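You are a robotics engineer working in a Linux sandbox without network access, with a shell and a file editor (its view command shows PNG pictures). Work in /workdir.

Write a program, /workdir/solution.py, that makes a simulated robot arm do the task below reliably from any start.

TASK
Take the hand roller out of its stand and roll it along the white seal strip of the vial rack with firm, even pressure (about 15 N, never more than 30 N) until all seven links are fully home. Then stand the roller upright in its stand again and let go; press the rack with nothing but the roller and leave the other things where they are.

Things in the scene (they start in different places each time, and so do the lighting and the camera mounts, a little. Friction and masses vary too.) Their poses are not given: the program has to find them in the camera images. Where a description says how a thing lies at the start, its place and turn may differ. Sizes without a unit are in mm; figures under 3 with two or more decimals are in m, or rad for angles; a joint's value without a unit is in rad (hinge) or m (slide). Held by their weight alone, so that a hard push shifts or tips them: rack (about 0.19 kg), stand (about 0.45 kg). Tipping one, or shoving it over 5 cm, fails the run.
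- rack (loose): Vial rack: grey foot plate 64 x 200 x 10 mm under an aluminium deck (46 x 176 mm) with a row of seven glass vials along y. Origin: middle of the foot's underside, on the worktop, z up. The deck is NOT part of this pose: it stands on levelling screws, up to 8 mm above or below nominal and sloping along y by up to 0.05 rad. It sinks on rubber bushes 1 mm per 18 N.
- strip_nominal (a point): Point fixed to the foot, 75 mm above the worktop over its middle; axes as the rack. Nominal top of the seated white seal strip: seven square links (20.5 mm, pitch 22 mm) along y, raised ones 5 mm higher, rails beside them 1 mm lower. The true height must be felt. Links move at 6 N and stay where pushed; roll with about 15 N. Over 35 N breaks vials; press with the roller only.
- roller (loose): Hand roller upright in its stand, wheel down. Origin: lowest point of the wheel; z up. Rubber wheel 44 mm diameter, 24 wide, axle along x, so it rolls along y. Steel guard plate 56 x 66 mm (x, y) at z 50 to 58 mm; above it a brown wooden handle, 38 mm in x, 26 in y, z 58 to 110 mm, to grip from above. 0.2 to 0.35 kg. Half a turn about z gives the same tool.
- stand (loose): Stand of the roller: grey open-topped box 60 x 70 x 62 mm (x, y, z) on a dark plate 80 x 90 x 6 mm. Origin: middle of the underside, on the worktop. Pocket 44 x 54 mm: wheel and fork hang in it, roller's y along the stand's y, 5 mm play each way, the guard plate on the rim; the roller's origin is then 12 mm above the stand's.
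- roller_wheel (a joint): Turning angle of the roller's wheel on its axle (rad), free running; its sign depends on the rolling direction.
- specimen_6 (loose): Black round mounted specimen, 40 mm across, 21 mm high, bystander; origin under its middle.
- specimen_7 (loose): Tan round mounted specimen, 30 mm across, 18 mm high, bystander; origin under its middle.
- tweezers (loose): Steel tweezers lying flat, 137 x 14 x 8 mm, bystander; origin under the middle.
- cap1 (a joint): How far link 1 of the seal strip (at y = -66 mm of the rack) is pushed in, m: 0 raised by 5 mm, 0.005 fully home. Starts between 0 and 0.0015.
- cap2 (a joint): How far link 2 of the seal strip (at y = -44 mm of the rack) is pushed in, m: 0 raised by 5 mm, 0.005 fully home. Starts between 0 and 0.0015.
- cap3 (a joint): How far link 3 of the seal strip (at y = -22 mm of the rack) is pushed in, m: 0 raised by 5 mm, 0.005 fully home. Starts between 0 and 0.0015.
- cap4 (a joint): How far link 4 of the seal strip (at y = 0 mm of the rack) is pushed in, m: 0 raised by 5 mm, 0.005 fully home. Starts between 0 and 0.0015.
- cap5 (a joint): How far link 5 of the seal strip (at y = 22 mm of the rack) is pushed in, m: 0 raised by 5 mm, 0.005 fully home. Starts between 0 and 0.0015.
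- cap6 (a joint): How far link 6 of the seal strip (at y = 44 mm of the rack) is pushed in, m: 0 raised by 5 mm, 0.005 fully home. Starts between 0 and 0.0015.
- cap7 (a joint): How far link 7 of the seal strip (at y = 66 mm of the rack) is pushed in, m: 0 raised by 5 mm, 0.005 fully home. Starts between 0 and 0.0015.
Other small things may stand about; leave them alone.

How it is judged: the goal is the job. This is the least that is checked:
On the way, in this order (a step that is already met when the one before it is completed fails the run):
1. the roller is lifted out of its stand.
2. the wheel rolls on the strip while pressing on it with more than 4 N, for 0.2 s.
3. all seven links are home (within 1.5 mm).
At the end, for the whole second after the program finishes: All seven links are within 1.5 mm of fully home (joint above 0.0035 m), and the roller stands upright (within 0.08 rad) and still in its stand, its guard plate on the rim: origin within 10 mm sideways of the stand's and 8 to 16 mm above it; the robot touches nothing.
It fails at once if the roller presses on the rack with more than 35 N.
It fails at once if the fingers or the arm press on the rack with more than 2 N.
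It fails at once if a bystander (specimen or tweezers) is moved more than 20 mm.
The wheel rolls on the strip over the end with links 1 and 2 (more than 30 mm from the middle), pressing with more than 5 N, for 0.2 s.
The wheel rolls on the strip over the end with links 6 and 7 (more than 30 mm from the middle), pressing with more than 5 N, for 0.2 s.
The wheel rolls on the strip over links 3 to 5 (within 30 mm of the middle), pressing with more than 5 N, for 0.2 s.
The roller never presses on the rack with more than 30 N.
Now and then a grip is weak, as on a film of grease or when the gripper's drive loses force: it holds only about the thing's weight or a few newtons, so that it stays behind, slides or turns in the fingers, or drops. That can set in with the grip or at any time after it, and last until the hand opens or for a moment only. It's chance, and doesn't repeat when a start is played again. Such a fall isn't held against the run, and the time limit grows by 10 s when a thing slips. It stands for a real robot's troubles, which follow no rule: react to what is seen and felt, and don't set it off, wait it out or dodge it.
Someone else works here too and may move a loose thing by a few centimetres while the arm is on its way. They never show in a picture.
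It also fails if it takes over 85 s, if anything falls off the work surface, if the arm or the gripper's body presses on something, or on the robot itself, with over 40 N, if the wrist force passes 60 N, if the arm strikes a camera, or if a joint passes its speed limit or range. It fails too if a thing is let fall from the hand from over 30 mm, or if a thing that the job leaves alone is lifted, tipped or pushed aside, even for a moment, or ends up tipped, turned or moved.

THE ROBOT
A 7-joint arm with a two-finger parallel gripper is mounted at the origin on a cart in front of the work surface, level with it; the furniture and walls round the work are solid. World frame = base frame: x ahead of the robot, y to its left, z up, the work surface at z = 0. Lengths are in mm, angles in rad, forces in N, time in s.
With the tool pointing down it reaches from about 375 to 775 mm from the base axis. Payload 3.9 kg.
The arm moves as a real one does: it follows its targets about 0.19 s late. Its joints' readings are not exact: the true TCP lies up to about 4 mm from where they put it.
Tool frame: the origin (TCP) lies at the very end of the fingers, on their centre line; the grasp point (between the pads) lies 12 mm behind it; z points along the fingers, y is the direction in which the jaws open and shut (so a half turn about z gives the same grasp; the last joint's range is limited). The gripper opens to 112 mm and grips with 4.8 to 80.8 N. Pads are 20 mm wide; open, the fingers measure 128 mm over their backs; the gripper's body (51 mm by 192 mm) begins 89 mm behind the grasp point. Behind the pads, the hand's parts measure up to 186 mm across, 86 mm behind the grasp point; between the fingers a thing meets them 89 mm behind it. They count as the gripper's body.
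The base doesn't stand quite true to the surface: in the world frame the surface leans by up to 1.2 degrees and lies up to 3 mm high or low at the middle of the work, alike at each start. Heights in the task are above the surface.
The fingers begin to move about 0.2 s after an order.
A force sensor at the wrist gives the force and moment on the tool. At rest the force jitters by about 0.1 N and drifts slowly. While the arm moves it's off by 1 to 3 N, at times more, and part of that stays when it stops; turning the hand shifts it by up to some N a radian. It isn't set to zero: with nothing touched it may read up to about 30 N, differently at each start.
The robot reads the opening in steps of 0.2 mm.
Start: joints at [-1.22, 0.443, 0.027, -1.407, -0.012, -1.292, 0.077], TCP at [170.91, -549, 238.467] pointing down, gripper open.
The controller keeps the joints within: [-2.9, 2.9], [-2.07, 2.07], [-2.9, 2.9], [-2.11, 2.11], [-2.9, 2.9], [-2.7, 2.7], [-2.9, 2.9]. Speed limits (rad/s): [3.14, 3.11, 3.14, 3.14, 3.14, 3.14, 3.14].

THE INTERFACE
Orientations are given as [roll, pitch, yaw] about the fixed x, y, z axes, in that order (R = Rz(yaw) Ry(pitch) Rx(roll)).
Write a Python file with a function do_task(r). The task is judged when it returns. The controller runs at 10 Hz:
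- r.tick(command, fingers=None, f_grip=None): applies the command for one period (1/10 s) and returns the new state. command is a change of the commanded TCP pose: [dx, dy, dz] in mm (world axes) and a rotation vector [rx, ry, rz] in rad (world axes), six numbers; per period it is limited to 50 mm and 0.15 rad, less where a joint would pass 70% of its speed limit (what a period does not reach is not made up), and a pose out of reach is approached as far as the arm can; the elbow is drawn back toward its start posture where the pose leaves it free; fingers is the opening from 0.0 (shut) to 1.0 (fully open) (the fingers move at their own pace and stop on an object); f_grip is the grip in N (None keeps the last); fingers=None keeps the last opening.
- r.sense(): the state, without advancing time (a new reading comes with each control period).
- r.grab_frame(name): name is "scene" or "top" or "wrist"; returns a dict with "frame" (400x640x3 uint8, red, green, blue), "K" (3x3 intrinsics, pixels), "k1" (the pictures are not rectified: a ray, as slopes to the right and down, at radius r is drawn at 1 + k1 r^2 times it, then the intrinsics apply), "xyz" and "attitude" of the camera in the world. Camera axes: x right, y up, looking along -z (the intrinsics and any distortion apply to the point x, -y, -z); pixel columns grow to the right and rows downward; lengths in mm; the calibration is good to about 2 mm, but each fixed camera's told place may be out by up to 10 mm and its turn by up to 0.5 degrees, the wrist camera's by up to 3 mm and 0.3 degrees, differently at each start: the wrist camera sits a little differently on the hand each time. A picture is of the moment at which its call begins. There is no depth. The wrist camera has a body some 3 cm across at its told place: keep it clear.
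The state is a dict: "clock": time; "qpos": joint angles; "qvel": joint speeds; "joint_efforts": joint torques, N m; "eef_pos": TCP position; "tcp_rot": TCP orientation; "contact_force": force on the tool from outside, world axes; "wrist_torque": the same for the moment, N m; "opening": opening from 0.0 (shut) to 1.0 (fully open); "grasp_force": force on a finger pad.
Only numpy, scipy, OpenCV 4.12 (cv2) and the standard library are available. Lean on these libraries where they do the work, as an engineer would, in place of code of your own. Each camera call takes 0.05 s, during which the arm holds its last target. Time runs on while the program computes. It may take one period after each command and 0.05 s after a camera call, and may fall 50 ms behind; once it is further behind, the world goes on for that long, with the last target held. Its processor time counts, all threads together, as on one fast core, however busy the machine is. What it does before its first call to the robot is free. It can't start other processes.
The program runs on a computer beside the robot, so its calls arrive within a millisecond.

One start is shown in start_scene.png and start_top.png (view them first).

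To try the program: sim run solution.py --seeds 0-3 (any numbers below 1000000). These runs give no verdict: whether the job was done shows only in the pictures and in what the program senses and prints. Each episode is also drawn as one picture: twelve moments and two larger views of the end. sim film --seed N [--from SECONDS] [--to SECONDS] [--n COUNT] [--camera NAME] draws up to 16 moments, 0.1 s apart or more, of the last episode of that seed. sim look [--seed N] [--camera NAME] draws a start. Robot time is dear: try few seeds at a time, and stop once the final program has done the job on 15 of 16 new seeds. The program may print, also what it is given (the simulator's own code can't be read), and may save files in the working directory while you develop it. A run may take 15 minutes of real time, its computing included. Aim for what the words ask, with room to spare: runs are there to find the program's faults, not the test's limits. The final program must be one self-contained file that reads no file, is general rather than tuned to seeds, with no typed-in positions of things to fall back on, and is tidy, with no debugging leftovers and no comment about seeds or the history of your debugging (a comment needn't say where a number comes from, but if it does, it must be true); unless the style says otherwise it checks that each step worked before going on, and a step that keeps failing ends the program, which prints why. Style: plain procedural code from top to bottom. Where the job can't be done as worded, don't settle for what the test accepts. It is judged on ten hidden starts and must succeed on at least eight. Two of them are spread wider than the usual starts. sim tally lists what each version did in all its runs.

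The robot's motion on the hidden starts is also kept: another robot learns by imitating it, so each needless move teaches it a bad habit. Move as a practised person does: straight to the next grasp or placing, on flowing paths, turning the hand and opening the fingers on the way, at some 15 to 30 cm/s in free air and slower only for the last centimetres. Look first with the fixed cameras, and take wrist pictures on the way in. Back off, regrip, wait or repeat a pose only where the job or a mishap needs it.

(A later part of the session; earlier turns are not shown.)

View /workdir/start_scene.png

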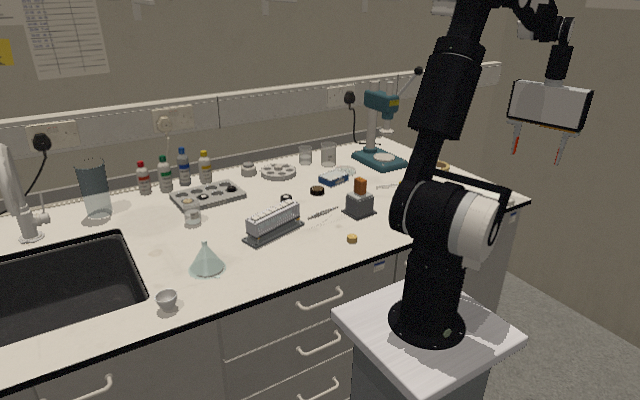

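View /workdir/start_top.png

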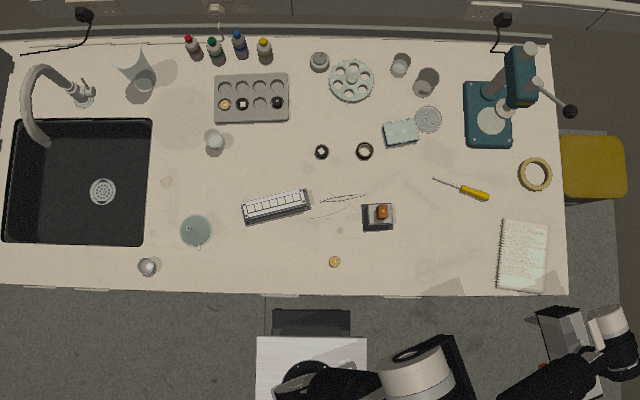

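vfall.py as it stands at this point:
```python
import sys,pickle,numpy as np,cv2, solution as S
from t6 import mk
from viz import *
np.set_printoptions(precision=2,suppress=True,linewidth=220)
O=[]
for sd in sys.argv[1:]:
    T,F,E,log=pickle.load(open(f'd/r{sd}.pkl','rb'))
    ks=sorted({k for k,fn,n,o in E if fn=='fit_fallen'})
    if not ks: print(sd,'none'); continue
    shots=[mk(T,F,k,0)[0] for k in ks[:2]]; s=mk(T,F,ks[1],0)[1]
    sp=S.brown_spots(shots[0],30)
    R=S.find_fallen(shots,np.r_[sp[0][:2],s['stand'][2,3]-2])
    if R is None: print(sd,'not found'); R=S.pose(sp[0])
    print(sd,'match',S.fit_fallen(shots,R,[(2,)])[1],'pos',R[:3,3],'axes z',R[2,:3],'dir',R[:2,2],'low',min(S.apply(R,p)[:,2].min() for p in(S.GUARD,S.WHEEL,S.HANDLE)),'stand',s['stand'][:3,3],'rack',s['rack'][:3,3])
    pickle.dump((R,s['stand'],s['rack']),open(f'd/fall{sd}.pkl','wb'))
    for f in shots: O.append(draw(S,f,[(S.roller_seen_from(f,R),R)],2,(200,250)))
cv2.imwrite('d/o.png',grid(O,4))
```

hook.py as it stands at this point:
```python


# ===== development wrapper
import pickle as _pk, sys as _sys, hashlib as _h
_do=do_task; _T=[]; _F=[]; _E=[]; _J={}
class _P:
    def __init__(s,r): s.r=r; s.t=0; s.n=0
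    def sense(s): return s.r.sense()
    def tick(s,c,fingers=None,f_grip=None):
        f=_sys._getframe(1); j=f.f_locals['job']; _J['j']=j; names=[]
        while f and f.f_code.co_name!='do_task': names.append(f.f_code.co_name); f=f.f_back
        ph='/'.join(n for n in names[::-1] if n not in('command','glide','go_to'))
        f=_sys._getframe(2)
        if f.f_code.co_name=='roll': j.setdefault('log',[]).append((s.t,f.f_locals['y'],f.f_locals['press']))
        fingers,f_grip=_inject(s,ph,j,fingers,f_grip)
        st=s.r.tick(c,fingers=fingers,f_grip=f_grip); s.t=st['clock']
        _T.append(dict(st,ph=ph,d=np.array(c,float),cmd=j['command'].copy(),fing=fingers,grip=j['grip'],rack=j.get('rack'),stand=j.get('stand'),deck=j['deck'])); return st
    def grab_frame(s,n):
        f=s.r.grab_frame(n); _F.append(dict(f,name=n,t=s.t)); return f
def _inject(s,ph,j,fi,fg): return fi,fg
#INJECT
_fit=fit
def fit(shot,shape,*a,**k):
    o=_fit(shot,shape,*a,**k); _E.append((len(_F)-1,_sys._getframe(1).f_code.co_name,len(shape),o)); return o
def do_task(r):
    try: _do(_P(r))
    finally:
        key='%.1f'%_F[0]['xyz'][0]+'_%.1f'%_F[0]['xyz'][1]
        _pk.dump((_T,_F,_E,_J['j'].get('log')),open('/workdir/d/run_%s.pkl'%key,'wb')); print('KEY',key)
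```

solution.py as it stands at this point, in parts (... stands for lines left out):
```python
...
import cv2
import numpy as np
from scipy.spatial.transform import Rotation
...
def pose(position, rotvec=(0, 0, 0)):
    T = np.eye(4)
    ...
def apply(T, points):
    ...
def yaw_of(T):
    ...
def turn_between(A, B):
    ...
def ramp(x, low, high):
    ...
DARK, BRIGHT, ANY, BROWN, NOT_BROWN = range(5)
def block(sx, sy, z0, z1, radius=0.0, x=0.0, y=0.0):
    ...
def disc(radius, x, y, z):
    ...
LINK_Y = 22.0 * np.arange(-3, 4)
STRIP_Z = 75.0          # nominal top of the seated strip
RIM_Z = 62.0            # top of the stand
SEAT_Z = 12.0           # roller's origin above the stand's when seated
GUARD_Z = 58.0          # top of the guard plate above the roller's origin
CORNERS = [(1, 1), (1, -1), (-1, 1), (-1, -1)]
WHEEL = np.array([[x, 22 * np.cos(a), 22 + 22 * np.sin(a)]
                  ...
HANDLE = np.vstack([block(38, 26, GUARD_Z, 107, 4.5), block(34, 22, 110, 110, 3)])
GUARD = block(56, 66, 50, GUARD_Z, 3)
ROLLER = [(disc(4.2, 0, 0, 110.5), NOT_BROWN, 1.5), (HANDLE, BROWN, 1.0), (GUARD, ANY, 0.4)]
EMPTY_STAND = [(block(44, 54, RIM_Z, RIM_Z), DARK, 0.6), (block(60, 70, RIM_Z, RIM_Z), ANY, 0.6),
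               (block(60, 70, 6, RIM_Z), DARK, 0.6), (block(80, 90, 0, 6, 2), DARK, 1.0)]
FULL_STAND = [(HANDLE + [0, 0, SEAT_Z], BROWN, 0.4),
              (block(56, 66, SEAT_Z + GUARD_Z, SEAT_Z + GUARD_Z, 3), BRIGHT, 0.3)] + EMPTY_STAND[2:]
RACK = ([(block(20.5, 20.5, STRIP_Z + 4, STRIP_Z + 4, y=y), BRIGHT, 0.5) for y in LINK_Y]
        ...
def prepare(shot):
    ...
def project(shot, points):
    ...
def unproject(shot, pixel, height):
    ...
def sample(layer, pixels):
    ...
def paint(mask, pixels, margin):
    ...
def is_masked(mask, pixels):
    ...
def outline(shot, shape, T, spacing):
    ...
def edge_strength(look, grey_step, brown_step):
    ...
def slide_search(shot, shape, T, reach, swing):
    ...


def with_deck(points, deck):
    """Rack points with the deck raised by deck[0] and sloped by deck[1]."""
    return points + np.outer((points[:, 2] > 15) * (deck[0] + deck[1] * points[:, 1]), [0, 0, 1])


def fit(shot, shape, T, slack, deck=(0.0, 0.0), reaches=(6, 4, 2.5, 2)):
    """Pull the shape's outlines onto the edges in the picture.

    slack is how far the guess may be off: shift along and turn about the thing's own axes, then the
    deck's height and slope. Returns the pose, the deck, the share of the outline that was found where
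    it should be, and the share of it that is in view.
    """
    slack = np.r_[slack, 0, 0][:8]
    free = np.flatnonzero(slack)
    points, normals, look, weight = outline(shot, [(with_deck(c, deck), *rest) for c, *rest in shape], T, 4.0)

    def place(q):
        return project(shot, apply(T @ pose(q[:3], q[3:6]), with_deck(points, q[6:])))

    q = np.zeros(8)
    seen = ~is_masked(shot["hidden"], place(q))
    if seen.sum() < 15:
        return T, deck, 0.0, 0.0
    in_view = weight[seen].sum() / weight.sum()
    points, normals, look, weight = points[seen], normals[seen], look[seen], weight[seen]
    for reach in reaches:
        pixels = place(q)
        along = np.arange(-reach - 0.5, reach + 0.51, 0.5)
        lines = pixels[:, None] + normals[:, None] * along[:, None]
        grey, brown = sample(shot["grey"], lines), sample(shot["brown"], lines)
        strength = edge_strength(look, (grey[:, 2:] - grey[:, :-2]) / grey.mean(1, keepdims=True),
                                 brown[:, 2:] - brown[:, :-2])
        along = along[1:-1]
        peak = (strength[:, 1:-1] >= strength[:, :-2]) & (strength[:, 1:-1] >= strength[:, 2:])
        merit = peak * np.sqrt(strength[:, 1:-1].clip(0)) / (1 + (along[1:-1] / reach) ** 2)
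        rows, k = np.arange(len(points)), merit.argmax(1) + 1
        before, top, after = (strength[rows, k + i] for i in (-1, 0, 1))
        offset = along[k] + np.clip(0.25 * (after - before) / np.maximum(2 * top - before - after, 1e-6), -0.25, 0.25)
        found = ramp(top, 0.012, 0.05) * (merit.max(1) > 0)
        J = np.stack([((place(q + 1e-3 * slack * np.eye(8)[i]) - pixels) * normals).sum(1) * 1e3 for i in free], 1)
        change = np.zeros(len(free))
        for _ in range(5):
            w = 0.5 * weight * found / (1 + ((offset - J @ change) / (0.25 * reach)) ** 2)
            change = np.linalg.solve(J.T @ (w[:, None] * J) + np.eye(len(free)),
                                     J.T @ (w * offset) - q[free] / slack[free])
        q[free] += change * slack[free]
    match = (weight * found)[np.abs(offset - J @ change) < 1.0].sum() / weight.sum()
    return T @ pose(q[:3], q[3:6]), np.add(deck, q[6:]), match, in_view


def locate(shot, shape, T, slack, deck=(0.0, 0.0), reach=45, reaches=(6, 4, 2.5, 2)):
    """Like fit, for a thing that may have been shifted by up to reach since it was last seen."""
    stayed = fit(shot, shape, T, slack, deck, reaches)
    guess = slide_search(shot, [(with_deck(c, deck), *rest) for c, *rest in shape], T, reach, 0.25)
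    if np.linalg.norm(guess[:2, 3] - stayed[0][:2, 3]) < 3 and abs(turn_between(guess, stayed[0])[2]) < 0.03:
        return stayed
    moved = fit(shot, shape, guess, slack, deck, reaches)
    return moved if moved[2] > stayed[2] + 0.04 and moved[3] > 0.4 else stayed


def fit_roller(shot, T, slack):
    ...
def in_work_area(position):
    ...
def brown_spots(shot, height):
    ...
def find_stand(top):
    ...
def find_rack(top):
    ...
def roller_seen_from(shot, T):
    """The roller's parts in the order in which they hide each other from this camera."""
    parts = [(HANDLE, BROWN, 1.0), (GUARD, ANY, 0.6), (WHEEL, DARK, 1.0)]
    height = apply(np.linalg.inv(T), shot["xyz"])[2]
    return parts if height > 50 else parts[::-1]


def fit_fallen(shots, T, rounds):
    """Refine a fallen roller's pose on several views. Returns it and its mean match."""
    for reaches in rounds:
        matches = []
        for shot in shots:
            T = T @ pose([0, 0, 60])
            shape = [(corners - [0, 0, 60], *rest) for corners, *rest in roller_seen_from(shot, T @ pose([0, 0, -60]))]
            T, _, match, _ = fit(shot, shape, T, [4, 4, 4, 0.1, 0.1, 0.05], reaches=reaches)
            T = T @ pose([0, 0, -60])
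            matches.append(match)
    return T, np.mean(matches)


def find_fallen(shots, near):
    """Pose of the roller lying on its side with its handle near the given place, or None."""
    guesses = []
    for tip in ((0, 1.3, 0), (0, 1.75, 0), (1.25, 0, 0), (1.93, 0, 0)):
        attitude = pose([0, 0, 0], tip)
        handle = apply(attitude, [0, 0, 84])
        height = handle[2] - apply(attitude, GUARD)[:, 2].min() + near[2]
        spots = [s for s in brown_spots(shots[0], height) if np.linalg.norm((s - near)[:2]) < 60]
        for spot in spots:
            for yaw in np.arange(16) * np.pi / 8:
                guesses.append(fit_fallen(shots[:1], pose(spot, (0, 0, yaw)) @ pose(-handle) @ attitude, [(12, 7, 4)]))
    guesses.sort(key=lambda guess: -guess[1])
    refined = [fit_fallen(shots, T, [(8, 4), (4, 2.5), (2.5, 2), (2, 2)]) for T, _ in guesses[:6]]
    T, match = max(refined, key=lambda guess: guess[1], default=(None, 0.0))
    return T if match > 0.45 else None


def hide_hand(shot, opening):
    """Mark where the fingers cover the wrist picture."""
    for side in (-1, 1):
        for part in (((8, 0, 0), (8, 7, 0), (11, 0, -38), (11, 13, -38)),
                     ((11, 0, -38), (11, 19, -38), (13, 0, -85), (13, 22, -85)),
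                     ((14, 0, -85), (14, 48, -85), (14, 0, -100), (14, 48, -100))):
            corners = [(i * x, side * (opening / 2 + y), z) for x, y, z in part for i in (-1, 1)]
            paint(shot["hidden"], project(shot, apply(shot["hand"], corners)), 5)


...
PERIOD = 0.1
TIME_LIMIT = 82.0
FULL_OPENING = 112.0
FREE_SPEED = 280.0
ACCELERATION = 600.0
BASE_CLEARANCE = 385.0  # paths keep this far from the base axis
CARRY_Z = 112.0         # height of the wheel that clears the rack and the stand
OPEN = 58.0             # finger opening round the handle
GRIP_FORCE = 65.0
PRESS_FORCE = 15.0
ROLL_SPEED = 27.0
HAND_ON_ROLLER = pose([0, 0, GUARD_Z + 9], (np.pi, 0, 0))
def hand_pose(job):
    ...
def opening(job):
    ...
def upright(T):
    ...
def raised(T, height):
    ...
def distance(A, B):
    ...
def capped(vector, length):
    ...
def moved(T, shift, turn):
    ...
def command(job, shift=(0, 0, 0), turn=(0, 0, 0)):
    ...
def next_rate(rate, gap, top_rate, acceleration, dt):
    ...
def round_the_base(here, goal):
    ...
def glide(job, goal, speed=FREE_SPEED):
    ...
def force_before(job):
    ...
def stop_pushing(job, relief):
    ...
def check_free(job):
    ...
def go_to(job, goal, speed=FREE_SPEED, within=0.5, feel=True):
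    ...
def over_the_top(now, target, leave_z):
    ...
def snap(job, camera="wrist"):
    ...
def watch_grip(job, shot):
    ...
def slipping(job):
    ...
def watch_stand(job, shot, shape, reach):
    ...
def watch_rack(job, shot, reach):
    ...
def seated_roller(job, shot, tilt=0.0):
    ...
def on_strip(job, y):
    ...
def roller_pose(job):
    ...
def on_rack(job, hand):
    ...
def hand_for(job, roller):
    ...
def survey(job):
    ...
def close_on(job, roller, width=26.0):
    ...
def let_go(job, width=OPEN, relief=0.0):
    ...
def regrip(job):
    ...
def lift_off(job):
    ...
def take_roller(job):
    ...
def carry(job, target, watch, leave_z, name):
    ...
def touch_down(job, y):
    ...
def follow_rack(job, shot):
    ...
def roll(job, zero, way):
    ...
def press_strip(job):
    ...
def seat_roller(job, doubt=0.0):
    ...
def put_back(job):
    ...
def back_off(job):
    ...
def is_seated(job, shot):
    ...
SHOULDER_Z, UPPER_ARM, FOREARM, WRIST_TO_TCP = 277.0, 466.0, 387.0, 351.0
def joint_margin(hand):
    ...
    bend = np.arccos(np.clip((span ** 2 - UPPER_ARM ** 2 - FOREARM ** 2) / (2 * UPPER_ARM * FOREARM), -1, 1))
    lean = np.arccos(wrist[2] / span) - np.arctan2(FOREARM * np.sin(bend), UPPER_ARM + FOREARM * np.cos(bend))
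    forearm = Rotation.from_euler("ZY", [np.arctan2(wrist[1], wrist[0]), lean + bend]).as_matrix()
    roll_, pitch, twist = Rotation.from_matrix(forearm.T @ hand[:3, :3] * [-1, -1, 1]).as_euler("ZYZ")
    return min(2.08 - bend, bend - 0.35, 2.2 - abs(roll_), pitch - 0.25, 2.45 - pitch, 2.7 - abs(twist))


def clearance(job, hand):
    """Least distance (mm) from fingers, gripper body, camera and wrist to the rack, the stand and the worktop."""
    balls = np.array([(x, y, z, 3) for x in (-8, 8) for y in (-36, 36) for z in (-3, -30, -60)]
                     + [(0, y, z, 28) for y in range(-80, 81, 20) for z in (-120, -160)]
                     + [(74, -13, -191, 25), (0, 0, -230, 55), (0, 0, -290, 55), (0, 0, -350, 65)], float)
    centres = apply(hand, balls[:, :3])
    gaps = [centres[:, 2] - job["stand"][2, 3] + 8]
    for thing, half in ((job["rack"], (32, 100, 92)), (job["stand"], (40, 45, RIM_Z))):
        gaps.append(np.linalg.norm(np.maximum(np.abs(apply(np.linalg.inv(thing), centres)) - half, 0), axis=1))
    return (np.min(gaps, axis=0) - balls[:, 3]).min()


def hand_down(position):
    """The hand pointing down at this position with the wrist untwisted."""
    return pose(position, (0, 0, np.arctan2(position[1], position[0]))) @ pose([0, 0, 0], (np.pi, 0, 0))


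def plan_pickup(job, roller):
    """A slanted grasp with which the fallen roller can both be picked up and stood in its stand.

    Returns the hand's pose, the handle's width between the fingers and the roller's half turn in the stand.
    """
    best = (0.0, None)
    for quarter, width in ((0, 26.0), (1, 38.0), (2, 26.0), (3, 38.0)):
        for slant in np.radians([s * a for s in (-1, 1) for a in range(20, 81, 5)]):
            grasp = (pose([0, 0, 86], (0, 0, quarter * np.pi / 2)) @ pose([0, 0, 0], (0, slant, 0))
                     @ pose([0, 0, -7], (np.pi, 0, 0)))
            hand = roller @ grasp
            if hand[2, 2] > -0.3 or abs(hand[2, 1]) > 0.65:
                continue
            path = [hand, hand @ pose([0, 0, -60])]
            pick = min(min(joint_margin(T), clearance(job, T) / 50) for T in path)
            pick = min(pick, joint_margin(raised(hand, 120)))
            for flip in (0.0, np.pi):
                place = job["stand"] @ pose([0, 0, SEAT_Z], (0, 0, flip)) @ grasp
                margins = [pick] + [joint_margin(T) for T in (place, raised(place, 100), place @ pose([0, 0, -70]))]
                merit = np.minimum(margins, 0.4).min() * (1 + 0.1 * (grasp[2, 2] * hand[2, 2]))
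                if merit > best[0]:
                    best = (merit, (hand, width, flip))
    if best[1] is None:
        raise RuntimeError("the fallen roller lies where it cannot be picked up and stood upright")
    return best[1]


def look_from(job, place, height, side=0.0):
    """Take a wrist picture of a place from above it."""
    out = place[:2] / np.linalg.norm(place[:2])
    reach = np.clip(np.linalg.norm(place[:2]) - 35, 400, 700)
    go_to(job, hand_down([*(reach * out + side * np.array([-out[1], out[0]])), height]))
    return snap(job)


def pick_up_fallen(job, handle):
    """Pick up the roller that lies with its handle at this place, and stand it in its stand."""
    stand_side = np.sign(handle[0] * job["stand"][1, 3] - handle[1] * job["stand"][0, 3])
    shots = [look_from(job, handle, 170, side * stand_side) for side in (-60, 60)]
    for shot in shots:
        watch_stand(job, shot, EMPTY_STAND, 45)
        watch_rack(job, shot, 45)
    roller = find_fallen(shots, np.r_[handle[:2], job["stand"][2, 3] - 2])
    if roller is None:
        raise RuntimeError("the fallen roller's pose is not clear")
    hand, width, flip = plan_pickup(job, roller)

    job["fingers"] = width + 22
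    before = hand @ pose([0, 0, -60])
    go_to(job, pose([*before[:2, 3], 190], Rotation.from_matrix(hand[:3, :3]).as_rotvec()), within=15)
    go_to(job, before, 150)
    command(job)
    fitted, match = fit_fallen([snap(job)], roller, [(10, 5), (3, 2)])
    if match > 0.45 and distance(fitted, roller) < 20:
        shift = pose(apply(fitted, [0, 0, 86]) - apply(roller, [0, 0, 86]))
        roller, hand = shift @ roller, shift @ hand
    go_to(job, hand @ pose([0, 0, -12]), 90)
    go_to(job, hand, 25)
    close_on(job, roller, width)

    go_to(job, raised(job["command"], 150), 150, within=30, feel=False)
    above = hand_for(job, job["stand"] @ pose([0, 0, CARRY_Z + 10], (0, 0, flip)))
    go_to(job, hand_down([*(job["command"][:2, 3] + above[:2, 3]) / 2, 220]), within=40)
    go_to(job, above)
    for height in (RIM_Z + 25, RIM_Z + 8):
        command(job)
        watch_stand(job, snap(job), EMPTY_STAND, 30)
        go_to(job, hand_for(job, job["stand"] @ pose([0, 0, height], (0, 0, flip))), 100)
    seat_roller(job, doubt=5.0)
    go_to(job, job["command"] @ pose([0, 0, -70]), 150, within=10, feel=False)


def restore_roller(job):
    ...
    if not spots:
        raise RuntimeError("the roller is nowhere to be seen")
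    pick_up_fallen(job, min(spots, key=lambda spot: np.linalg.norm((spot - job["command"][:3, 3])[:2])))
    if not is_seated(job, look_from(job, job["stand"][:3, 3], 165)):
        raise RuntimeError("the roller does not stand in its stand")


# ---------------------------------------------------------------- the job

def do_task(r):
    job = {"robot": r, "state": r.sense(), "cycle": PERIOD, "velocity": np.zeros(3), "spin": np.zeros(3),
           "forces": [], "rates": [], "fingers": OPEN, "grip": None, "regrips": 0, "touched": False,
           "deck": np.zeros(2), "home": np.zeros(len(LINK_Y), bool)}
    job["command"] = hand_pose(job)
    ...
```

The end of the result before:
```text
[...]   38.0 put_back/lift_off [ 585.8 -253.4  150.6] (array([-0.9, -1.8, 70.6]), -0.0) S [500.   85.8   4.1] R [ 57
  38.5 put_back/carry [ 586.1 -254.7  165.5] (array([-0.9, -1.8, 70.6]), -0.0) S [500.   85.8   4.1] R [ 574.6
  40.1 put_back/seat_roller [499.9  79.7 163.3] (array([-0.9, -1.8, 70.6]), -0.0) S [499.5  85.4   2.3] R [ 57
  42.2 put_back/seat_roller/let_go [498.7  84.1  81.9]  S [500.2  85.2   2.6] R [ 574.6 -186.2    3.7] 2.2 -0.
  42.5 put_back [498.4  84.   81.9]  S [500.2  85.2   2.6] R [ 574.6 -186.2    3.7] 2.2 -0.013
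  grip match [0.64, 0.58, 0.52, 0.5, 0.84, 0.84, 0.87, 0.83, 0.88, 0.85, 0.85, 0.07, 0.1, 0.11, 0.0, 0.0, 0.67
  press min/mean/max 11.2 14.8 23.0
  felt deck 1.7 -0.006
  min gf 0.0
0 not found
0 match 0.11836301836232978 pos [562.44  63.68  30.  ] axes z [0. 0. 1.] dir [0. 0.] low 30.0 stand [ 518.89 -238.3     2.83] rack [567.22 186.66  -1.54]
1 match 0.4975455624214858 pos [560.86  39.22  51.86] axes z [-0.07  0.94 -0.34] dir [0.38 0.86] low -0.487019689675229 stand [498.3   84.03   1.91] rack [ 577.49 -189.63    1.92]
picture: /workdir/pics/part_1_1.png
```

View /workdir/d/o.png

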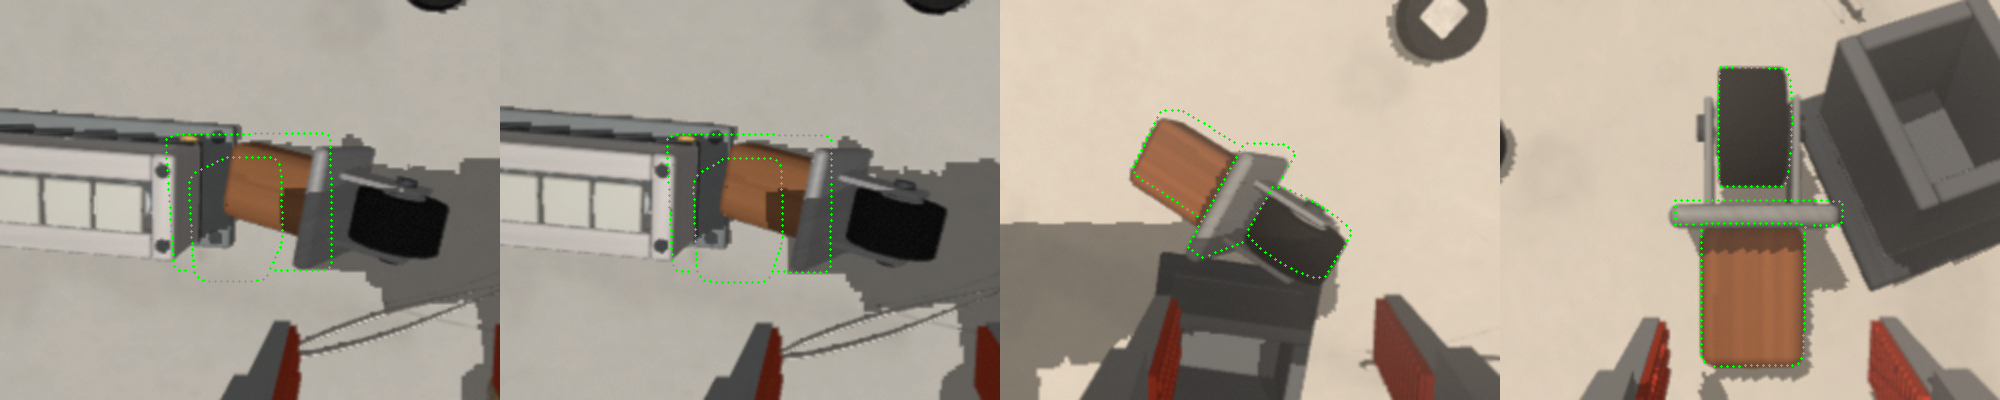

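```bash
cd /workdir; python3 - <<'E'
def rep(a,b):
    global s
    assert a in s,a
    s=s.replace(a,b)
def sub(a,b,new):
    global s
    i=s.index(a); j=s.index(b,i); s=s[:i]+new+s[j:]
s=open('p1.py').read()
sub('def fit(shot','def locate','''def find_edges(shot, pixels, normals, look, reach):
    """For each outline point, how far along its normal the fitting edge lies (pixels), and how clear it is (0 to 1)."""
    along = np.arange(-reach - 0.5, reach + 0.51, 0.5)
    lines = pixels[:, None] + normals[:, None] * along[:, None]
    grey, brown = sample(shot["grey"], lines), sample(shot["brown"], lines)
    strength = edge_strength(look, (grey[:, 2:] - grey[:, :-2]) / grey.mean(1, keepdims=True),
                             brown[:, 2:] - brown[:, :-2])
    along = along[1:-1]
    peak = (strength[:, 1:-1] >= strength[:, :-2]) & (strength[:, 1:-1] >= strength[:, 2:])
    merit = peak * np.sqrt(strength[:, 1:-1].clip(0)) / (1 + (along[1:-1] / reach) ** 2)
    rows, k = np.arange(len(pixels)), merit.argmax(1) + 1
    before, top, after = (strength[rows, k + i] for i in (-1, 0, 1))
    between = np.clip(0.25 * (after - before) / np.maximum(2 * top - before - after, 1e-6), -0.25, 0.25)
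    return along[k] + between, ramp(top, 0.012, 0.05) * (merit.max(1) > 0)


def fit_views(views, T, slack, deck, reaches):
    """Pull a thing's outlines onto the edges in one or more pictures, given as (shot, shape).

    slack is how far the guess T may be off: shift along and turn about the thing's own axes, then the
    deck's height and slope. Returns the pose, the deck, the share of the outline that was found where
    it should be, and the share of it that is in view.
    """
    slack = np.r_[slack, 0, 0][:8]
    free = np.flatnonzero(slack)
    outlines, whole = [], 0.0
    for shot, shape in views:
        columns = outline(shot, [(with_deck(c, deck), *rest) for c, *rest in shape], T, 4.0)
        seen = ~is_masked(shot["hidden"], project(shot, apply(T, columns[0])))
        whole += columns[3].sum()
        if seen.sum() >= 15:
            outlines.append((shot, *(column[seen] for column in columns)))
    if not outlines:
        return T, deck, 0.0, 0.0

    def place(shot, points, q):
        return project(shot, apply(T @ pose(q[:3], q[3:6]), with_deck(points, q[6:])))

    q = np.zeros(8)
    for reach in reaches:
        rows = []
        for shot, points, normals, look, weight in outlines:
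            pixels = place(shot, points, q)
            slopes = [((place(shot, points, q + 1e-3 * slack * np.eye(8)[i]) - pixels) * normals).sum(1) * 1e3
                      for i in free]
            rows.append(np.column_stack([weight, *find_edges(shot, pixels, normals, look, reach), *slopes]))
        rows = np.vstack(rows)
        (weight, offset, found), J = rows[:, :3].T, rows[:, 3:]
        change = np.zeros(len(free))
        for _ in range(5):
            w = 0.5 * weight * found / (1 + ((offset - J @ change) / (0.25 * reach)) ** 2)
            change = np.linalg.solve(J.T @ (w[:, None] * J) + np.eye(len(free)),
                                     J.T @ (w * offset) - q[free] / slack[free])
        q[free] += change * slack[free]
    match = (weight * found)[np.abs(offset - J @ change) < 1.0].sum() / weight.sum()
    return T @ pose(q[:3], q[3:6]), np.add(deck, q[6:]), match, weight.sum() / whole


def fit(shot, shape, T, slack, deck=(0.0, 0.0), reaches=(6, 4, 2.5, 2)):
    return fit_views([(shot, shape)], T, slack, deck, reaches)


''')
sub('def fit_fallen','def hide_hand','''def fit_fallen(shots, T, rounds):
    """Refine a fallen roller's pose, turning it about its middle. Returns it and its match."""
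    middle = np.array([0, 0, 60.0])
    for reaches in rounds:
        views = [(shot, [(corners - middle, *rest) for corners, *rest in roller_seen_from(shot, T)]) for shot in shots]
        T, _, match, _ = fit_views(views, T @ pose(middle), [5, 5, 5, 0.1, 0.1, 0.1], (0.0, 0.0), reaches)
        T = T @ pose(-middle)
    return T, match


def find_fallen(shots, near):
    """Pose of the roller lying with its handle near the given point of the worktop, or None.

    It rests on one of the guard's edges, tipped toward either the wheel or the handle.
    """
    guesses = []
    for tip in ((0, 1.3, 0), (0, 1.75, 0), (1.25, 0, 0), (1.93, 0, 0)):
        attitude = pose([0, 0, 0], tip)
        handle = apply(attitude, [0, 0, 84])
        height = near[2] + handle[2] - apply(attitude, GUARD)[:, 2].min()
        spots = [(shot, spot) for shot in shots for spot in brown_spots(shot, height)
                 if np.linalg.norm((spot - near)[:2]) < 60]
        for shot, spot in spots[:1]:
            for yaw in np.arange(16) * np.pi / 8:
                guesses.append(fit_fallen([shot], pose(spot, (0, 0, yaw)) @ pose(-handle) @ attitude, [(12, 7, 4)]))
    guesses.sort(key=lambda guess: -guess[1])
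    refined = [fit_fallen(shots, T, [(12, 8), (8, 4), (4, 2.5), (2, 2)]) for T, _ in guesses[:8]]
    T, match = max(refined, key=lambda guess: guess[1], default=(None, 0.0))
    return T if match > 0.42 else None


''')
open('p1.py','w').write(s)
s=open('p2.py').read()
rep('''for thing, half in ((job["rack"], (32, 100, 92)), (job["stand"], (40, 45, RIM_Z))):''','''for thing, half in ((job["rack"], (23, 88, 90)), (job["rack"], (32, 100, 10)),
                        (job["stand"], (30, 35, RIM_Z)), (job["stand"], (40, 45, 6))):''')
rep('''gaps = [centres[:, 2] - job["stand"][2, 3] + 8]''','''gaps = [apply(np.linalg.inv(job["stand"]), centres)[:, 2] + 4]''')
rep("def clearance(job, hand):","def clearance(job, hand, width):")
rep("for y in (-36, 36) for z","for y in (-width / 2 - 16, width / 2 + 16) for z")
sub('    best = (0.0, None)\n    for quarter','    if best[1] is None','''    best = (0.0, None)
    for quarter, width in ((0, 26.0), (1, 38.0), (2, 26.0), (3, 38.0)):
        for slant in np.radians([s * a for s in (-1, 1) for a in range(20, 101, 8)]):
            for along, depth in ((86, 7), (78, 7), (86, 0)):
                grasp = (pose([0, 0, along], (0, 0, quarter * np.pi / 2)) @ pose([0, 0, 0], (0, slant, 0))
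                         @ pose([0, 0, -depth], (np.pi, 0, 0)))
                hand = roller @ grasp
                if hand[2, 2] > -0.3 or abs(hand[2, 1]) > 0.65:
                    continue
                pick = [min(joint_margin(T), clearance(job, T, width) / 40) for T in (hand, hand @ pose([0, 0, -60]))]
                pick.append(joint_margin(raised(hand, 120)))
                for flip in (0.0, np.pi) if min(pick) > best[0] else ():
                    place = job["stand"] @ pose([0, 0, SEAT_Z], (0, 0, flip)) @ grasp
                    path = (place, raised(place, 100), place @ pose([0, 0, -70]))
                    margin = min(0.3, *pick, *map(joint_margin, path), (clearance(job, place, width) - 12) / 40)
                    merit = margin * (1 - 0.4 * abs(abs(slant) - 0.85)) * (1 if depth else 0.7)
                    if merit > best[0]:
                        best = (merit, (hand, width, flip))
''')
open('p2.py','w').write(s)
s=open('vfall.py').read()
rep("shots=[mk(T,F,k,0)[0] for k in ks[:2]]; s=mk(T,F,ks[1],0)[1]","shots=[mk(T,F,k,0)[0] for k in (ks[0]-1,ks[0])]; s=mk(T,F,ks[0],0)[1]")
rep("    for f in shots","""    try:
        h,w,fl=S.plan_pickup(s,R); g=np.linalg.inv(R)@h; print('   plan',h[:3,3],h[:3,2],w,fl,'slant',np.degrees(np.arccos(-g[2,2])))
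    except RuntimeError as e: print(e)
    for f in shots""")
open('vfall.py','w').write(s)
s=open('hook.py').read()
rep('''_fit=fit
def fit(shot,shape,*a,**k):
    o=_fit(shot,shape,*a,**k); _E.append((len(_F)-1,_sys._getframe(1).f_code.co_name,len(shape),o)); return o''','''_fit=fit_views
def fit_views(views,*a,**k):
    o=_fit(views,*a,**k); n=_sys._getframe(1).f_code.co_name
    _E.append((len(_F)-1,_sys._getframe(2).f_code.co_name if n=='fit' else n,len(views[0][1]),o)); return o''')
open('hook.py','w').write(s)
E
cat p1.py p2.py > solution.py; time python3 vfall.py 0 1
cat > t10.py <<'E'
import solution as S, numpy as np, time
rg=np.random.default_rng(0); n=0;ok=0;t=time.time();fails=[]
while n<150:
    sg=rg.choice([-1,1])
    st=S.pose([rg.uniform(420,650),sg*rg.uniform(60,260),0],(0,0,rg.uniform(-.3,.3))); rk=S.pose([rg.uniform(400,620),-sg*rg.uniform(90,280),0],(0,0,rg.uniform(-.5,.5)))
    tip=[(0,1.3,0),(0,1.75,0),(1.25,0,0),(1.93,0,0)][rg.integers(4)]; A=S.pose([0,0,0],tip)
    a=rg.uniform(0,1.1); c=st[:3,3]*(1-a)+rk[:3,3]*a+[*rg.normal(0,45,2),0]
    R=S.pose(c,(0,0,rg.uniform(0,6.28)))@S.pose(-S.apply(A,[0,0,55]))@A; R[2,3]-=S.apply(R,S.GUARD)[:,2].min()
    P=S.apply(R,np.vstack([S.GUARD,S.WHEEL,S.HANDLE]))
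    if any((np.abs(S.apply(np.linalg.inv(T),P))[:,:2]<h).all(1).any() for T,h in((st,(35,40)),(rk,(28,94)))): continue
    n+=1
    try: S.plan_pickup({'stand':st,'rack':rk},R); ok+=1
    except RuntimeError: fails.append((tip,st[:2,3].round(),c[:2].round()))
print(ok,n,(time.time()-t)/n); print(*fails,sep='\n')
E
python3 t10.py
```

View /workdir/d/o.png

View /workdir/pics/part_1_1.png

```text
0 match 0.7883962794980953 pos [543.93 -20.81  54.92] axes z [ 0.04  0.94 -0.35] dir [0.2  0.92] low 2.7595941448409107 stand [ 519.78 -238.2     4.59] rack [566.17 186.28  -1.51]
   plan [558.38  47.6   21.3 ] [-0.13 -0.43 -0.89] 38.0 3.141592653589793 slant 84.0
1 match 0.6999859020416677 pos [556.78  40.32  54.13] axes z [-0.01  0.94 -0.35] dir [0.37 0.86] low 2.7165491611356742 stand [497.38  86.51   1.88] rack [ 576.08 -187.98    2.66]
   plan [587.62 111.37  17.8 ] [-0.17 -0.41 -0.9 ] 38.0 0.0 slant 84.0
89 150 0.08039950052897135
((0, 1.3, 0), array([617.,  67.]), array([605., -45.]))
((0, 1.3, 0), array([ 604., -245.]), array([ 629., -327.]))
((1.93, 0, 0), array([552., 257.]), array([545., -79.]))
((0, 1.75, 0), array([ 588., -174.]), array([553., -74.]))
((1.93, 0, 0), array([423., 204.]), array([406.,  47.]))
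((0, 1.75, 0), array([ 611., -165.]), array([585., 100.]))
((0, 1.3, 0), array([ 457., -131.]), array([509., -55.]))
((0, 1.75, 0), array([648., -63.]), array([569.,  15.]))
((0, 1.75, 0), array([ 609., -189.]), array([563., -47.]))
((0, 1.3, 0), array([ 461., -215.]), array([438., -57.]))
((1.93, 0, 0), array([568., 242.]), array([591.,  -4.]))
((0, 1.75, 0), array([574., 134.]), array([619., -28.]))
((0, 1.3, 0), array([577., 220.]), array([428., -72.]))
((0, 1.75, 0), array([435., -68.]), array([372.,  45.]))
((1.93, 0, 0), array([520., 229.]), array([466., 291.]))
((0, 1.75, 0), array([579., 258.]), array([535., 174.]))
((1.93, 0, 0), array([494., 243.]), array([507., 139.]))
((1.93, 0, 0), array([461., 156.]), array([484.,  18.]))
((0, 1.3, 0), array([603.,  90.]), array([ 458., -376.]))
((0, 1.3, 0), array([552., 215.]), array([613., -82.]))
((1.93, 0, 0), array([638., 190.]), array([ 617., -106.]))
((0, 1.75, 0), array([635., 232.]), array([639., 133.]))
((0, 1.3, 0), array([ 514., -109.]), array([655.,  66.]))
((1.93, 0, 0), array([559., 242.]), array([656., 234.]))
((0, 1.75, 0), array([503., 165.]), array([598.,   0.]))
((0, 1.3, 0), array([ 561., -180.]), array([316., 216.]))
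((0, 1.3, 0), array([533., 250.]), array([429., -73.]))
((0, 1.75, 0), array([626.,  77.]), array([552.,  53.]))
((1.93, 0, 0), array([ 634., -144.]), array([666., -19.]))
((0, 1.75, 0), array([442., -96.]), array([468.,  89.]))
((1.93, 0, 0), array([509.,  72.]), array([479., -10.]))
((0, 1.75, 0), array([422., -72.]), array([443., 125.]))
((1.93, 0, 0), array([437., -66.]), array([485.,  10.]))
((0, 1.75, 0), array([ 573., -224.]), array([407., 107.]))
((0, 1.3, 0), array([568., 222.]), array([512.,  75.]))
((1.93, 0, 0), array([505., 166.]), array([494.,  51.]))
((0, 1.75, 0), array([ 486., -252.]), array([489., -74.]))
((0, 1.3, 0), array([ 544., -154.]), array([607., 292.]))
((0, 1.3, 0), array([ 485., -206.]), array([547.,  63.]))
((0, 1.75, 0), array([ 451., -249.]), array([ 491., -116.]))
((1.93, 0, 0), array([572., 238.]), array([520., 130.]))
((0, 1.75, 0), array([ 556., -239.]), array([536.,  57.]))
((0, 1.75, 0), array([ 536., -201.]), array([594., -93.]))
((0, 1.75, 0), array([543., 210.]), array([ 732., -113.]))
((0, 1.75, 0), array([600.,  71.]), array([595., -84.]))
((0, 1.3, 0), array([513., 134.]), array([469.,  31.]))
((0, 1.3, 0), array([625.,  99.]), array([563.,  13.]))
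((0, 1.75, 0), array([ 475., -212.]), array([ 598., -119.]))
((0, 1.75, 0), array([556., 184.]), array([514., -69.]))
((1.93, 0, 0), array([ 579., -178.]), array([ 500., -130.]))
((0, 1.75, 0), array([ 577., -147.]), array([647., -56.]))
((0, 1.3, 0), array([ 504., -170.]), array([543.,  23.]))
((0, 1.75, 0), array([ 441., -168.]), array([ 351., -114.]))
((0, 1.75, 0), array([582., 149.]), array([578.,  54.]))
((0, 1.3, 0), array([538., -84.]), array([617.,  10.]))
((1.25, 0, 0), array([434., -85.]), array([351.,   5.]))
((0, 1.75, 0), array([618.,  96.]), array([554., -43.]))
((0, 1.75, 0), array([628., 219.]), array([612.,  35.]))
((0, 1.3, 0), array([477.,  91.]), array([ 395., -232.]))
((0, 1.3, 0), array([ 639., -196.]), array([601., -74.]))
((0, 1.3, 0), array([513., 108.]), array([502.,  -5.]))

real	0m1.912s
user	0m2.182s
sys	0m0.111s
```

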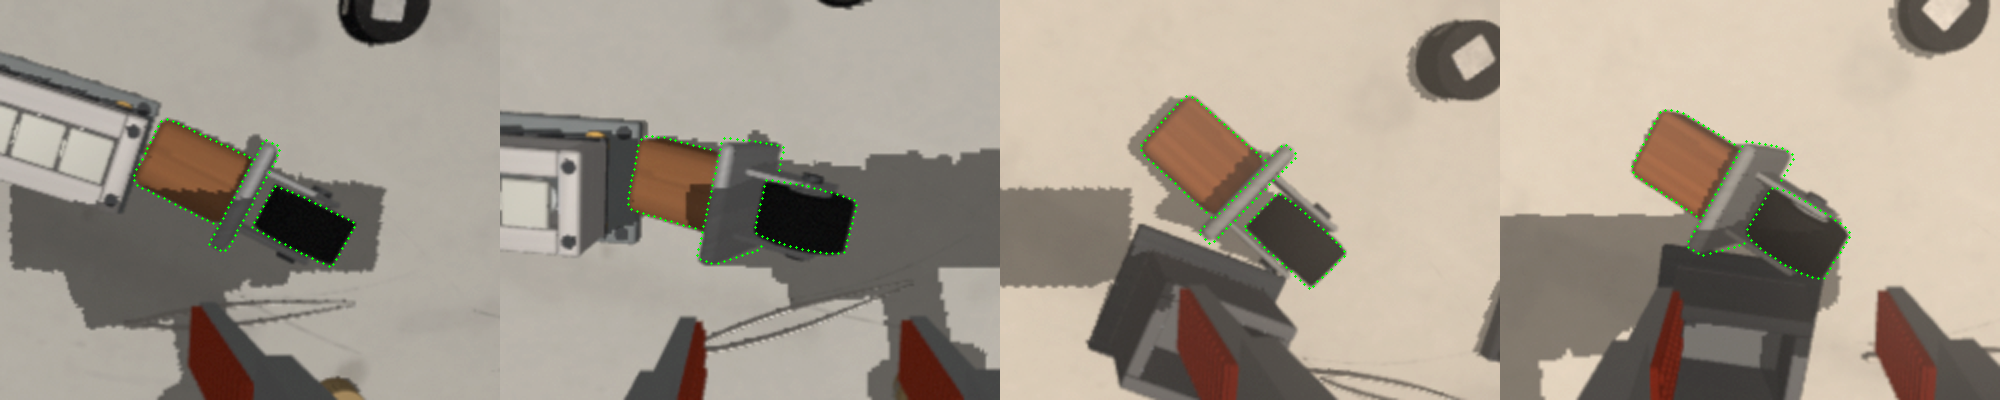

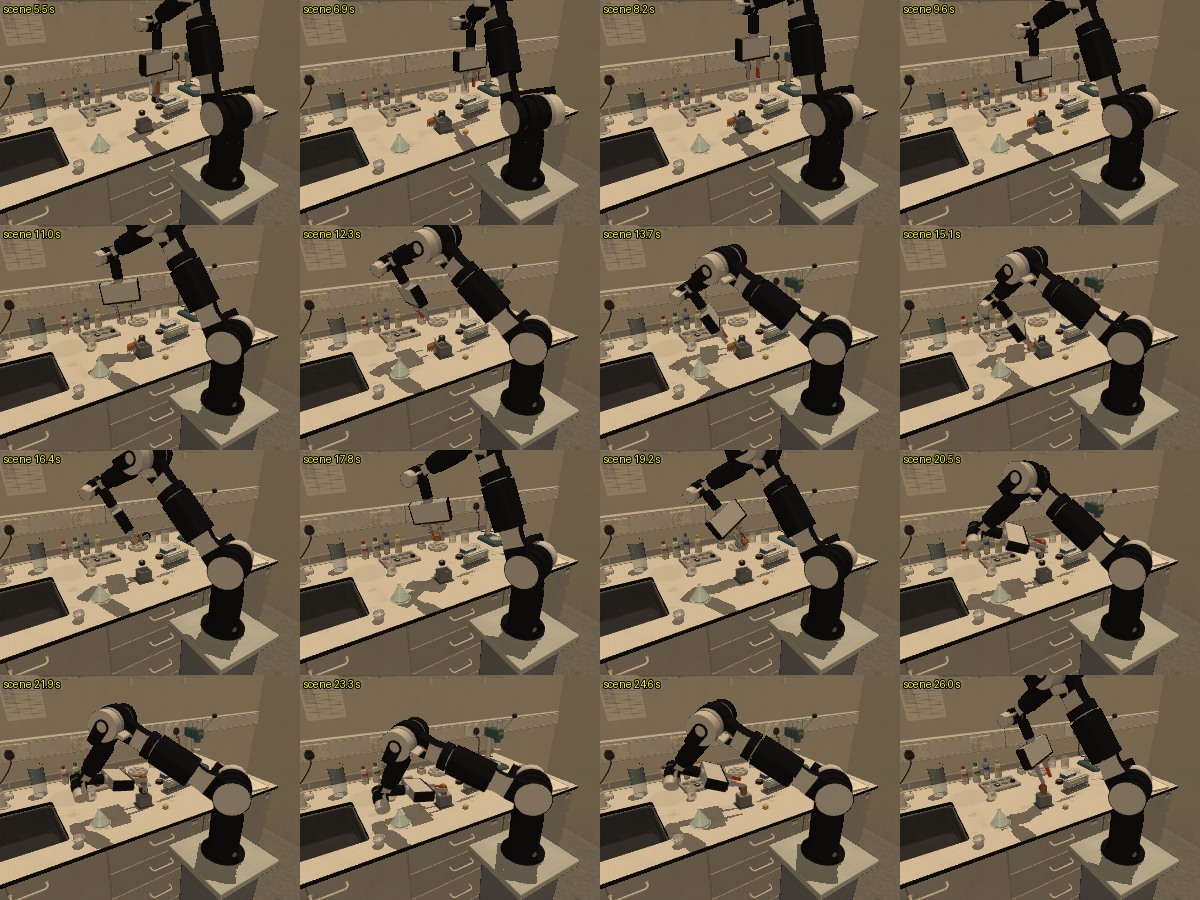

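```bash
cd /workdir; python3 - <<'E'
def rep(a,b):
    global s
    assert a in s,a
    s=s.replace(a,b)
def sub(a,b,new):
    global s
    i=s.index(a); j=s.index(b,i); s=s[:i]+new+s[j:]
s=open('p2.py').read()
sub('def clearance','def hand_down','''def gap_to_things(job, points):
    """Distance from each point to the nearer of rack and stand."""
    boxes = ((job["rack"], (23, 88, 90)), (job["rack"], (32, 100, 10)),
             (job["stand"], (30, 35, RIM_Z)), (job["stand"], (40, 45, 6)))
    return np.min([np.linalg.norm(np.maximum(np.abs(apply(np.linalg.inv(T), points)) - half, 0), axis=1)
                   for T, half in boxes], axis=0)


def room(job, hand, width):
    """Margin of a hand pose: of the joints, and (16 mm counting as 1 rad) from rack, stand and worktop."""
    balls = np.array([(x, y * (width / 2 + 16), z, 3) for x in (-8, 8) for y in (-1, 1) for z in (-3, -30, -60)]
                     + [(0, y, z, 32) for y in range(-80, 81, 20) for z in (-122, -160)]
                     + [(74, -13, -191, 35), (0, 0, -230, 62), (0, 0, -290, 62), (0, 0, -350, 90)], float)
    centres = apply(hand, balls[:, :3])
    gaps = np.minimum(gap_to_things(job, centres), apply(np.linalg.inv(job["stand"]), centres)[:, 2] + 2)
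    return min(joint_margin(hand), (gaps - balls[:, 3]).min() / 16)


''')
sub('def plan_pickup','def look_from','''def side_grasps(job, roller):
    """Workable grasps on a fallen roller's handle: margin, hand pose on the roller, width between the fingers."""
    found = []
    for quarter, width in ((0, 26.0), (1, 38.0), (2, 26.0), (3, 38.0)):
        for slant in np.radians([s * a for s in (-1, 1) for a in range(20, 101, 8)]):
            for along, depth in ((86, 7), (80, 5), (80, 1)):
                grasp = (pose([0, 0, along], (0, 0, quarter * np.pi / 2)) @ pose([0, 0, 0], (0, slant, 0))
                         @ pose([0, 0, -depth], (np.pi, 0, 0)))
                hand = roller @ grasp
                if hand[2, 2] < -0.3 and abs(hand[2, 1]) < 0.65:
                    margin = min(room(job, hand, width), room(job, hand @ pose([0, 0, -60]), width),
                                 joint_margin(raised(hand, 120)), 0.3 if depth > 3 else 0.22)
                    if margin > 0:
                        found.append((margin, grasp, width))
    return found


def plan_standing_up(job, roller):
    """The best grasp with which the fallen roller can also be stood in its stand: merit, grasp, width, half turn.

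    It favours a wrist that stays high and over the middle of the work, away from the things round about.
    """
    best = (0.0, None, None, None)
    for margin, grasp, width in side_grasps(job, roller):
        for flip in (0.0, np.pi) if margin > best[0] else ():
            place = job["stand"] @ pose([0, 0, SEAT_Z], (0, 0, flip)) @ grasp
            wrist = apply(place, [0, 0, -WRIST_TO_TCP])
            merit = min(margin, room(job, place, width), joint_margin(raised(place, 100)),
                        joint_margin(place @ pose([0, 0, -70])))
            merit *= 1 - ramp(-wrist[2], -330, -130) * (0.3 + 0.5 * ramp(abs(wrist[1]), 250, 450))
            if merit > best[0]:
                best = (merit, grasp, width, flip)
    return best


def plan_turning(job, roller):
    """A grasp, its width and a pose close by in which to lay the roller so that it can then be stood up."""
    grasps = side_grasps(job, roller)
    grasps.sort(key=lambda g: g[0] * (roller @ g[1])[2, 2] ** 3)
    middle = apply(roller, [0, 0, 55])
    for shift in ((0, 0), (0, 45), (0, -45), (45, 0), (-45, 0)):
        for turn in np.radians([45, -45, 90, -90, 135, -135, 180]):
            laid = pose(middle + [*shift, 0], (0, 0, turn)) @ pose(-middle) @ roller
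            if gap_to_things(job, apply(laid, np.vstack([HANDLE, GUARD, WHEEL]))).min() > 10:
                usable = [g for g in grasps[:8] if room(job, laid @ g[1], g[2]) > 0.1]
                if usable and plan_standing_up(job, laid)[0] > 0.1:
                    return usable[0][1], usable[0][2], laid
    raise RuntimeError("the fallen roller lies where it cannot be picked up and stood upright")


''')
sub('def pick_up_fallen','# ---------------------------------------------------------------- the job','''def measure_fallen(job, handle):
    """Pose of the roller lying with its handle at this place, from two wrist pictures."""
    across = np.cross([0, 0, 1], handle) @ (job["command"][:3, 3] - handle)
    shots = [look_from(job, handle, 170, np.copysign(60, across) * side) for side in (1, -1)]
    watch_stand(job, shots[1], EMPTY_STAND, 45)
    watch_rack(job, shots[1], 45)
    roller = find_fallen(shots, np.r_[handle[:2], job["stand"][2, 3]])
    if roller is None:
        raise RuntimeError("the fallen roller's pose is not clear")
    return roller


def pick_up_fallen(job, roller, grasp, width):
    """Grip the fallen roller's handle from the side and lift it clear."""
    job["fingers"] = width + 22
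    before = roller @ grasp @ pose([0, 0, -60])
    go_to(job, raised(before, 190 - before[2, 3]), within=15)
    go_to(job, before, 150)
    command(job)
    fitted, match = fit_fallen([snap(job)], roller, [(10, 5), (3, 2)])
    if match > 0.45 and distance(fitted, roller) < 20:
        roller = pose([*(apply(fitted, [0, 0, 86]) - apply(roller, [0, 0, 86]))[:2], 0]) @ roller
    go_to(job, roller @ grasp @ pose([0, 0, -14]), 90)
    go_to(job, roller @ grasp, 25)
    close_on(job, roller, width)
    go_to(job, raised(job["command"], 150), 150, within=30, feel=False)


def swing_to(job, hand):
    """Bring the hand to a slanted pose by way of pointing down, which keeps the wrist within its range."""
    go_to(job, hand_down([*(job["command"][:2, 3] + hand[:2, 3]) / 2, 220]), within=40)
    go_to(job, hand)


def lay_down(job, roller):
    """Lay the held roller on the worktop in the given pose."""
    swing_to(job, hand_for(job, raised(roller, 130)))
    go_to(job, hand_for(job, raised(roller, 10)), 120)
    for _ in range(25):
        command(job, [0, 0, -0.7])
        if job["forces"][-1][2] - force_before(job)[2] > 2.5:
            break
    let_go(job, opening(job) + 22)


def stand_up(job, flip):
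    """Turn the roller, held from the side, upright over its stand and seat it."""
    swing_to(job, hand_for(job, job["stand"] @ pose([0, 0, CARRY_Z + 10], (0, 0, flip))))
    for height in (RIM_Z + 25, RIM_Z + 8):
        command(job)
        watch_stand(job, snap(job), EMPTY_STAND, 30)
        go_to(job, hand_for(job, job["stand"] @ pose([0, 0, height], (0, 0, flip))), 100)
    seat_roller(job, doubt=5.0)


def withdraw(job):
    """Draw the empty hand back along its fingers and up."""
    job["fingers"] = OPEN
    if job["command"][2, 2] > -0.95:
        go_to(job, job["command"] @ pose([0, 0, -70]), 150, within=15, feel=False)
    go_to(job, raised(job["command"], max(165 - job["command"][2, 3], 0)), 200, within=10, feel=False)


def restore_roller(job):
    """With the hand empty, find the roller and see to it that it stands in its stand."""
    for _ in range(4):
        withdraw(job)
        if is_seated(job, snap(job)):
            return
        shot = look_from(job, (job["command"][:3, 3] + job["stand"][:3, 3]) / 2, 300)
        if is_seated(job, shot):
            return
        spots = brown_spots(shot, 30) or brown_spots(snap(job, "top"), 30) or brown_spots(snap(job, "scene"), 30)
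        if not spots:
            raise RuntimeError("the roller is nowhere to be seen")
        roller = measure_fallen(job, min(spots, key=lambda spot: np.linalg.norm((spot - shot["xyz"])[:2])))
        merit, grasp, width, flip = plan_standing_up(job, roller)
        if merit > 0.04:
            pick_up_fallen(job, roller, grasp, width)
            stand_up(job, flip)
            withdraw(job)
            if is_seated(job, look_from(job, job["stand"][:3, 3] + [35, 0, 0], 165)):
                return
        else:
            grasp, width, laid = plan_turning(job, roller)
            pick_up_fallen(job, roller, grasp, width)
            lay_down(job, laid)
    raise RuntimeError("the roller could not be stood in its stand")


''')
open('p2.py','w').write(s)
s=open('t10.py').read()
sub("    try: S.plan","print(ok","""    j={'stand':st,'rack':rk}; k=tip[0]>0; N[k]+=1
    if S.plan_standing_up(j,R)[0]>.04: ok[k]+=1
    else:
        t0=time.time()
        try: S.plan_turning(j,R); ok2[k]+=1
        except RuntimeError: fails.append((tip,st[:2,3].round(),c[:2].round(),len(S.side_grasps(j,R))))
        tt.append(time.time()-t0)
""")
rep("n=0;ok=0;","n=0;ok={0:0,1:0};ok2=dict(ok);N=dict(ok);tt=[];");rep("print(ok,n,","print(N,ok,ok2,np.percentile(tt,[50,90,100]),")
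open('t10.py','w').write(s)
s=open('vfall.py').read()
sub("    try:\n        h,w","    for f in shots","    m,g,w,fl=S.plan_standing_up(s,R); print('   plan',m,w,fl,None if g is None else np.degrees(np.arccos(-g[2,2])))\n")
open('vfall.py','w').write(s)
E
cat p1.py p2.py > solution.py; python3 t10.py; python3 vfall.py 0 1
```

```text
{0: 76, 1: 74} {0: 25, 1: 49} {0: 33, 1: 17} [0.29605079 1.86157477 3.11848927] 0.42143436113993327
((0, 1.75, 0), array([ 588., -174.]), array([553., -74.]), 28)
((1.93, 0, 0), array([ 425., -135.]), array([394., -61.]), 20)
((1.93, 0, 0), array([423., 204.]), array([406.,  47.]), 0)
((0, 1.75, 0), array([ 611., -165.]), array([585., 100.]), 28)
((0, 1.75, 0), array([648., -63.]), array([569.,  15.]), 18)
((0, 1.75, 0), array([ 609., -189.]), array([563., -47.]), 49)
((0, 1.75, 0), array([574., 134.]), array([619., -28.]), 30)
((0, 1.75, 0), array([435., -68.]), array([372.,  45.]), 0)
((0, 1.75, 0), array([579., 258.]), array([535., 174.]), 15)
((1.93, 0, 0), array([461., 156.]), array([484.,  18.]), 0)
((0, 1.3, 0), array([ 561., -180.]), array([316., 216.]), 6)
((0, 1.75, 0), array([626.,  77.]), array([552.,  53.]), 51)
((1.93, 0, 0), array([509.,  72.]), array([479., -10.]), 0)
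((1.93, 0, 0), array([437., -66.]), array([485.,  10.]), 5)
((0, 1.75, 0), array([ 573., -224.]), array([407., 107.]), 0)
((1.93, 0, 0), array([505., 166.]), array([494.,  51.]), 0)
((0, 1.75, 0), array([ 486., -252.]), array([489., -74.]), 10)
((0, 1.75, 0), array([ 556., -239.]), array([536.,  57.]), 24)
((0, 1.75, 0), array([556., 184.]), array([514., -69.]), 48)
((0, 1.75, 0), array([ 441., -168.]), array([ 351., -114.]), 12)
((0, 1.75, 0), array([582., 149.]), array([578.,  54.]), 15)
((1.25, 0, 0), array([434., -85.]), array([351.,   5.]), 0)
((0, 1.75, 0), array([618.,  96.]), array([554., -43.]), 22)
((0, 1.75, 0), array([628., 219.]), array([612.,  35.]), 42)
((0, 1.3, 0), array([477.,  91.]), array([ 395., -232.]), 30)
((1.93, 0, 0), array([461., 174.]), array([430.,  81.]), 27)
0 match 0.7883962794980953 pos [543.93 -20.81  54.92] axes z [ 0.04  0.94 -0.35] dir [0.2  0.92] low 2.7595941448409107 stand [ 519.78 -238.2     4.59] rack [566.17 186.28  -1.51]
   plan 0.04168714647074317 38.0 3.141592653589793 84.0
1 match 0.6999859020416677 pos [556.78  40.32  54.13] axes z [-0.01  0.94 -0.35] dir [0.37 0.86] low 2.7165491611356742 stand [497.38  86.51   1.88] rack [ 576.08 -187.98    2.66]
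   plan 0.14564203618546484 38.0 3.141592653589793 59.999999999999986
```

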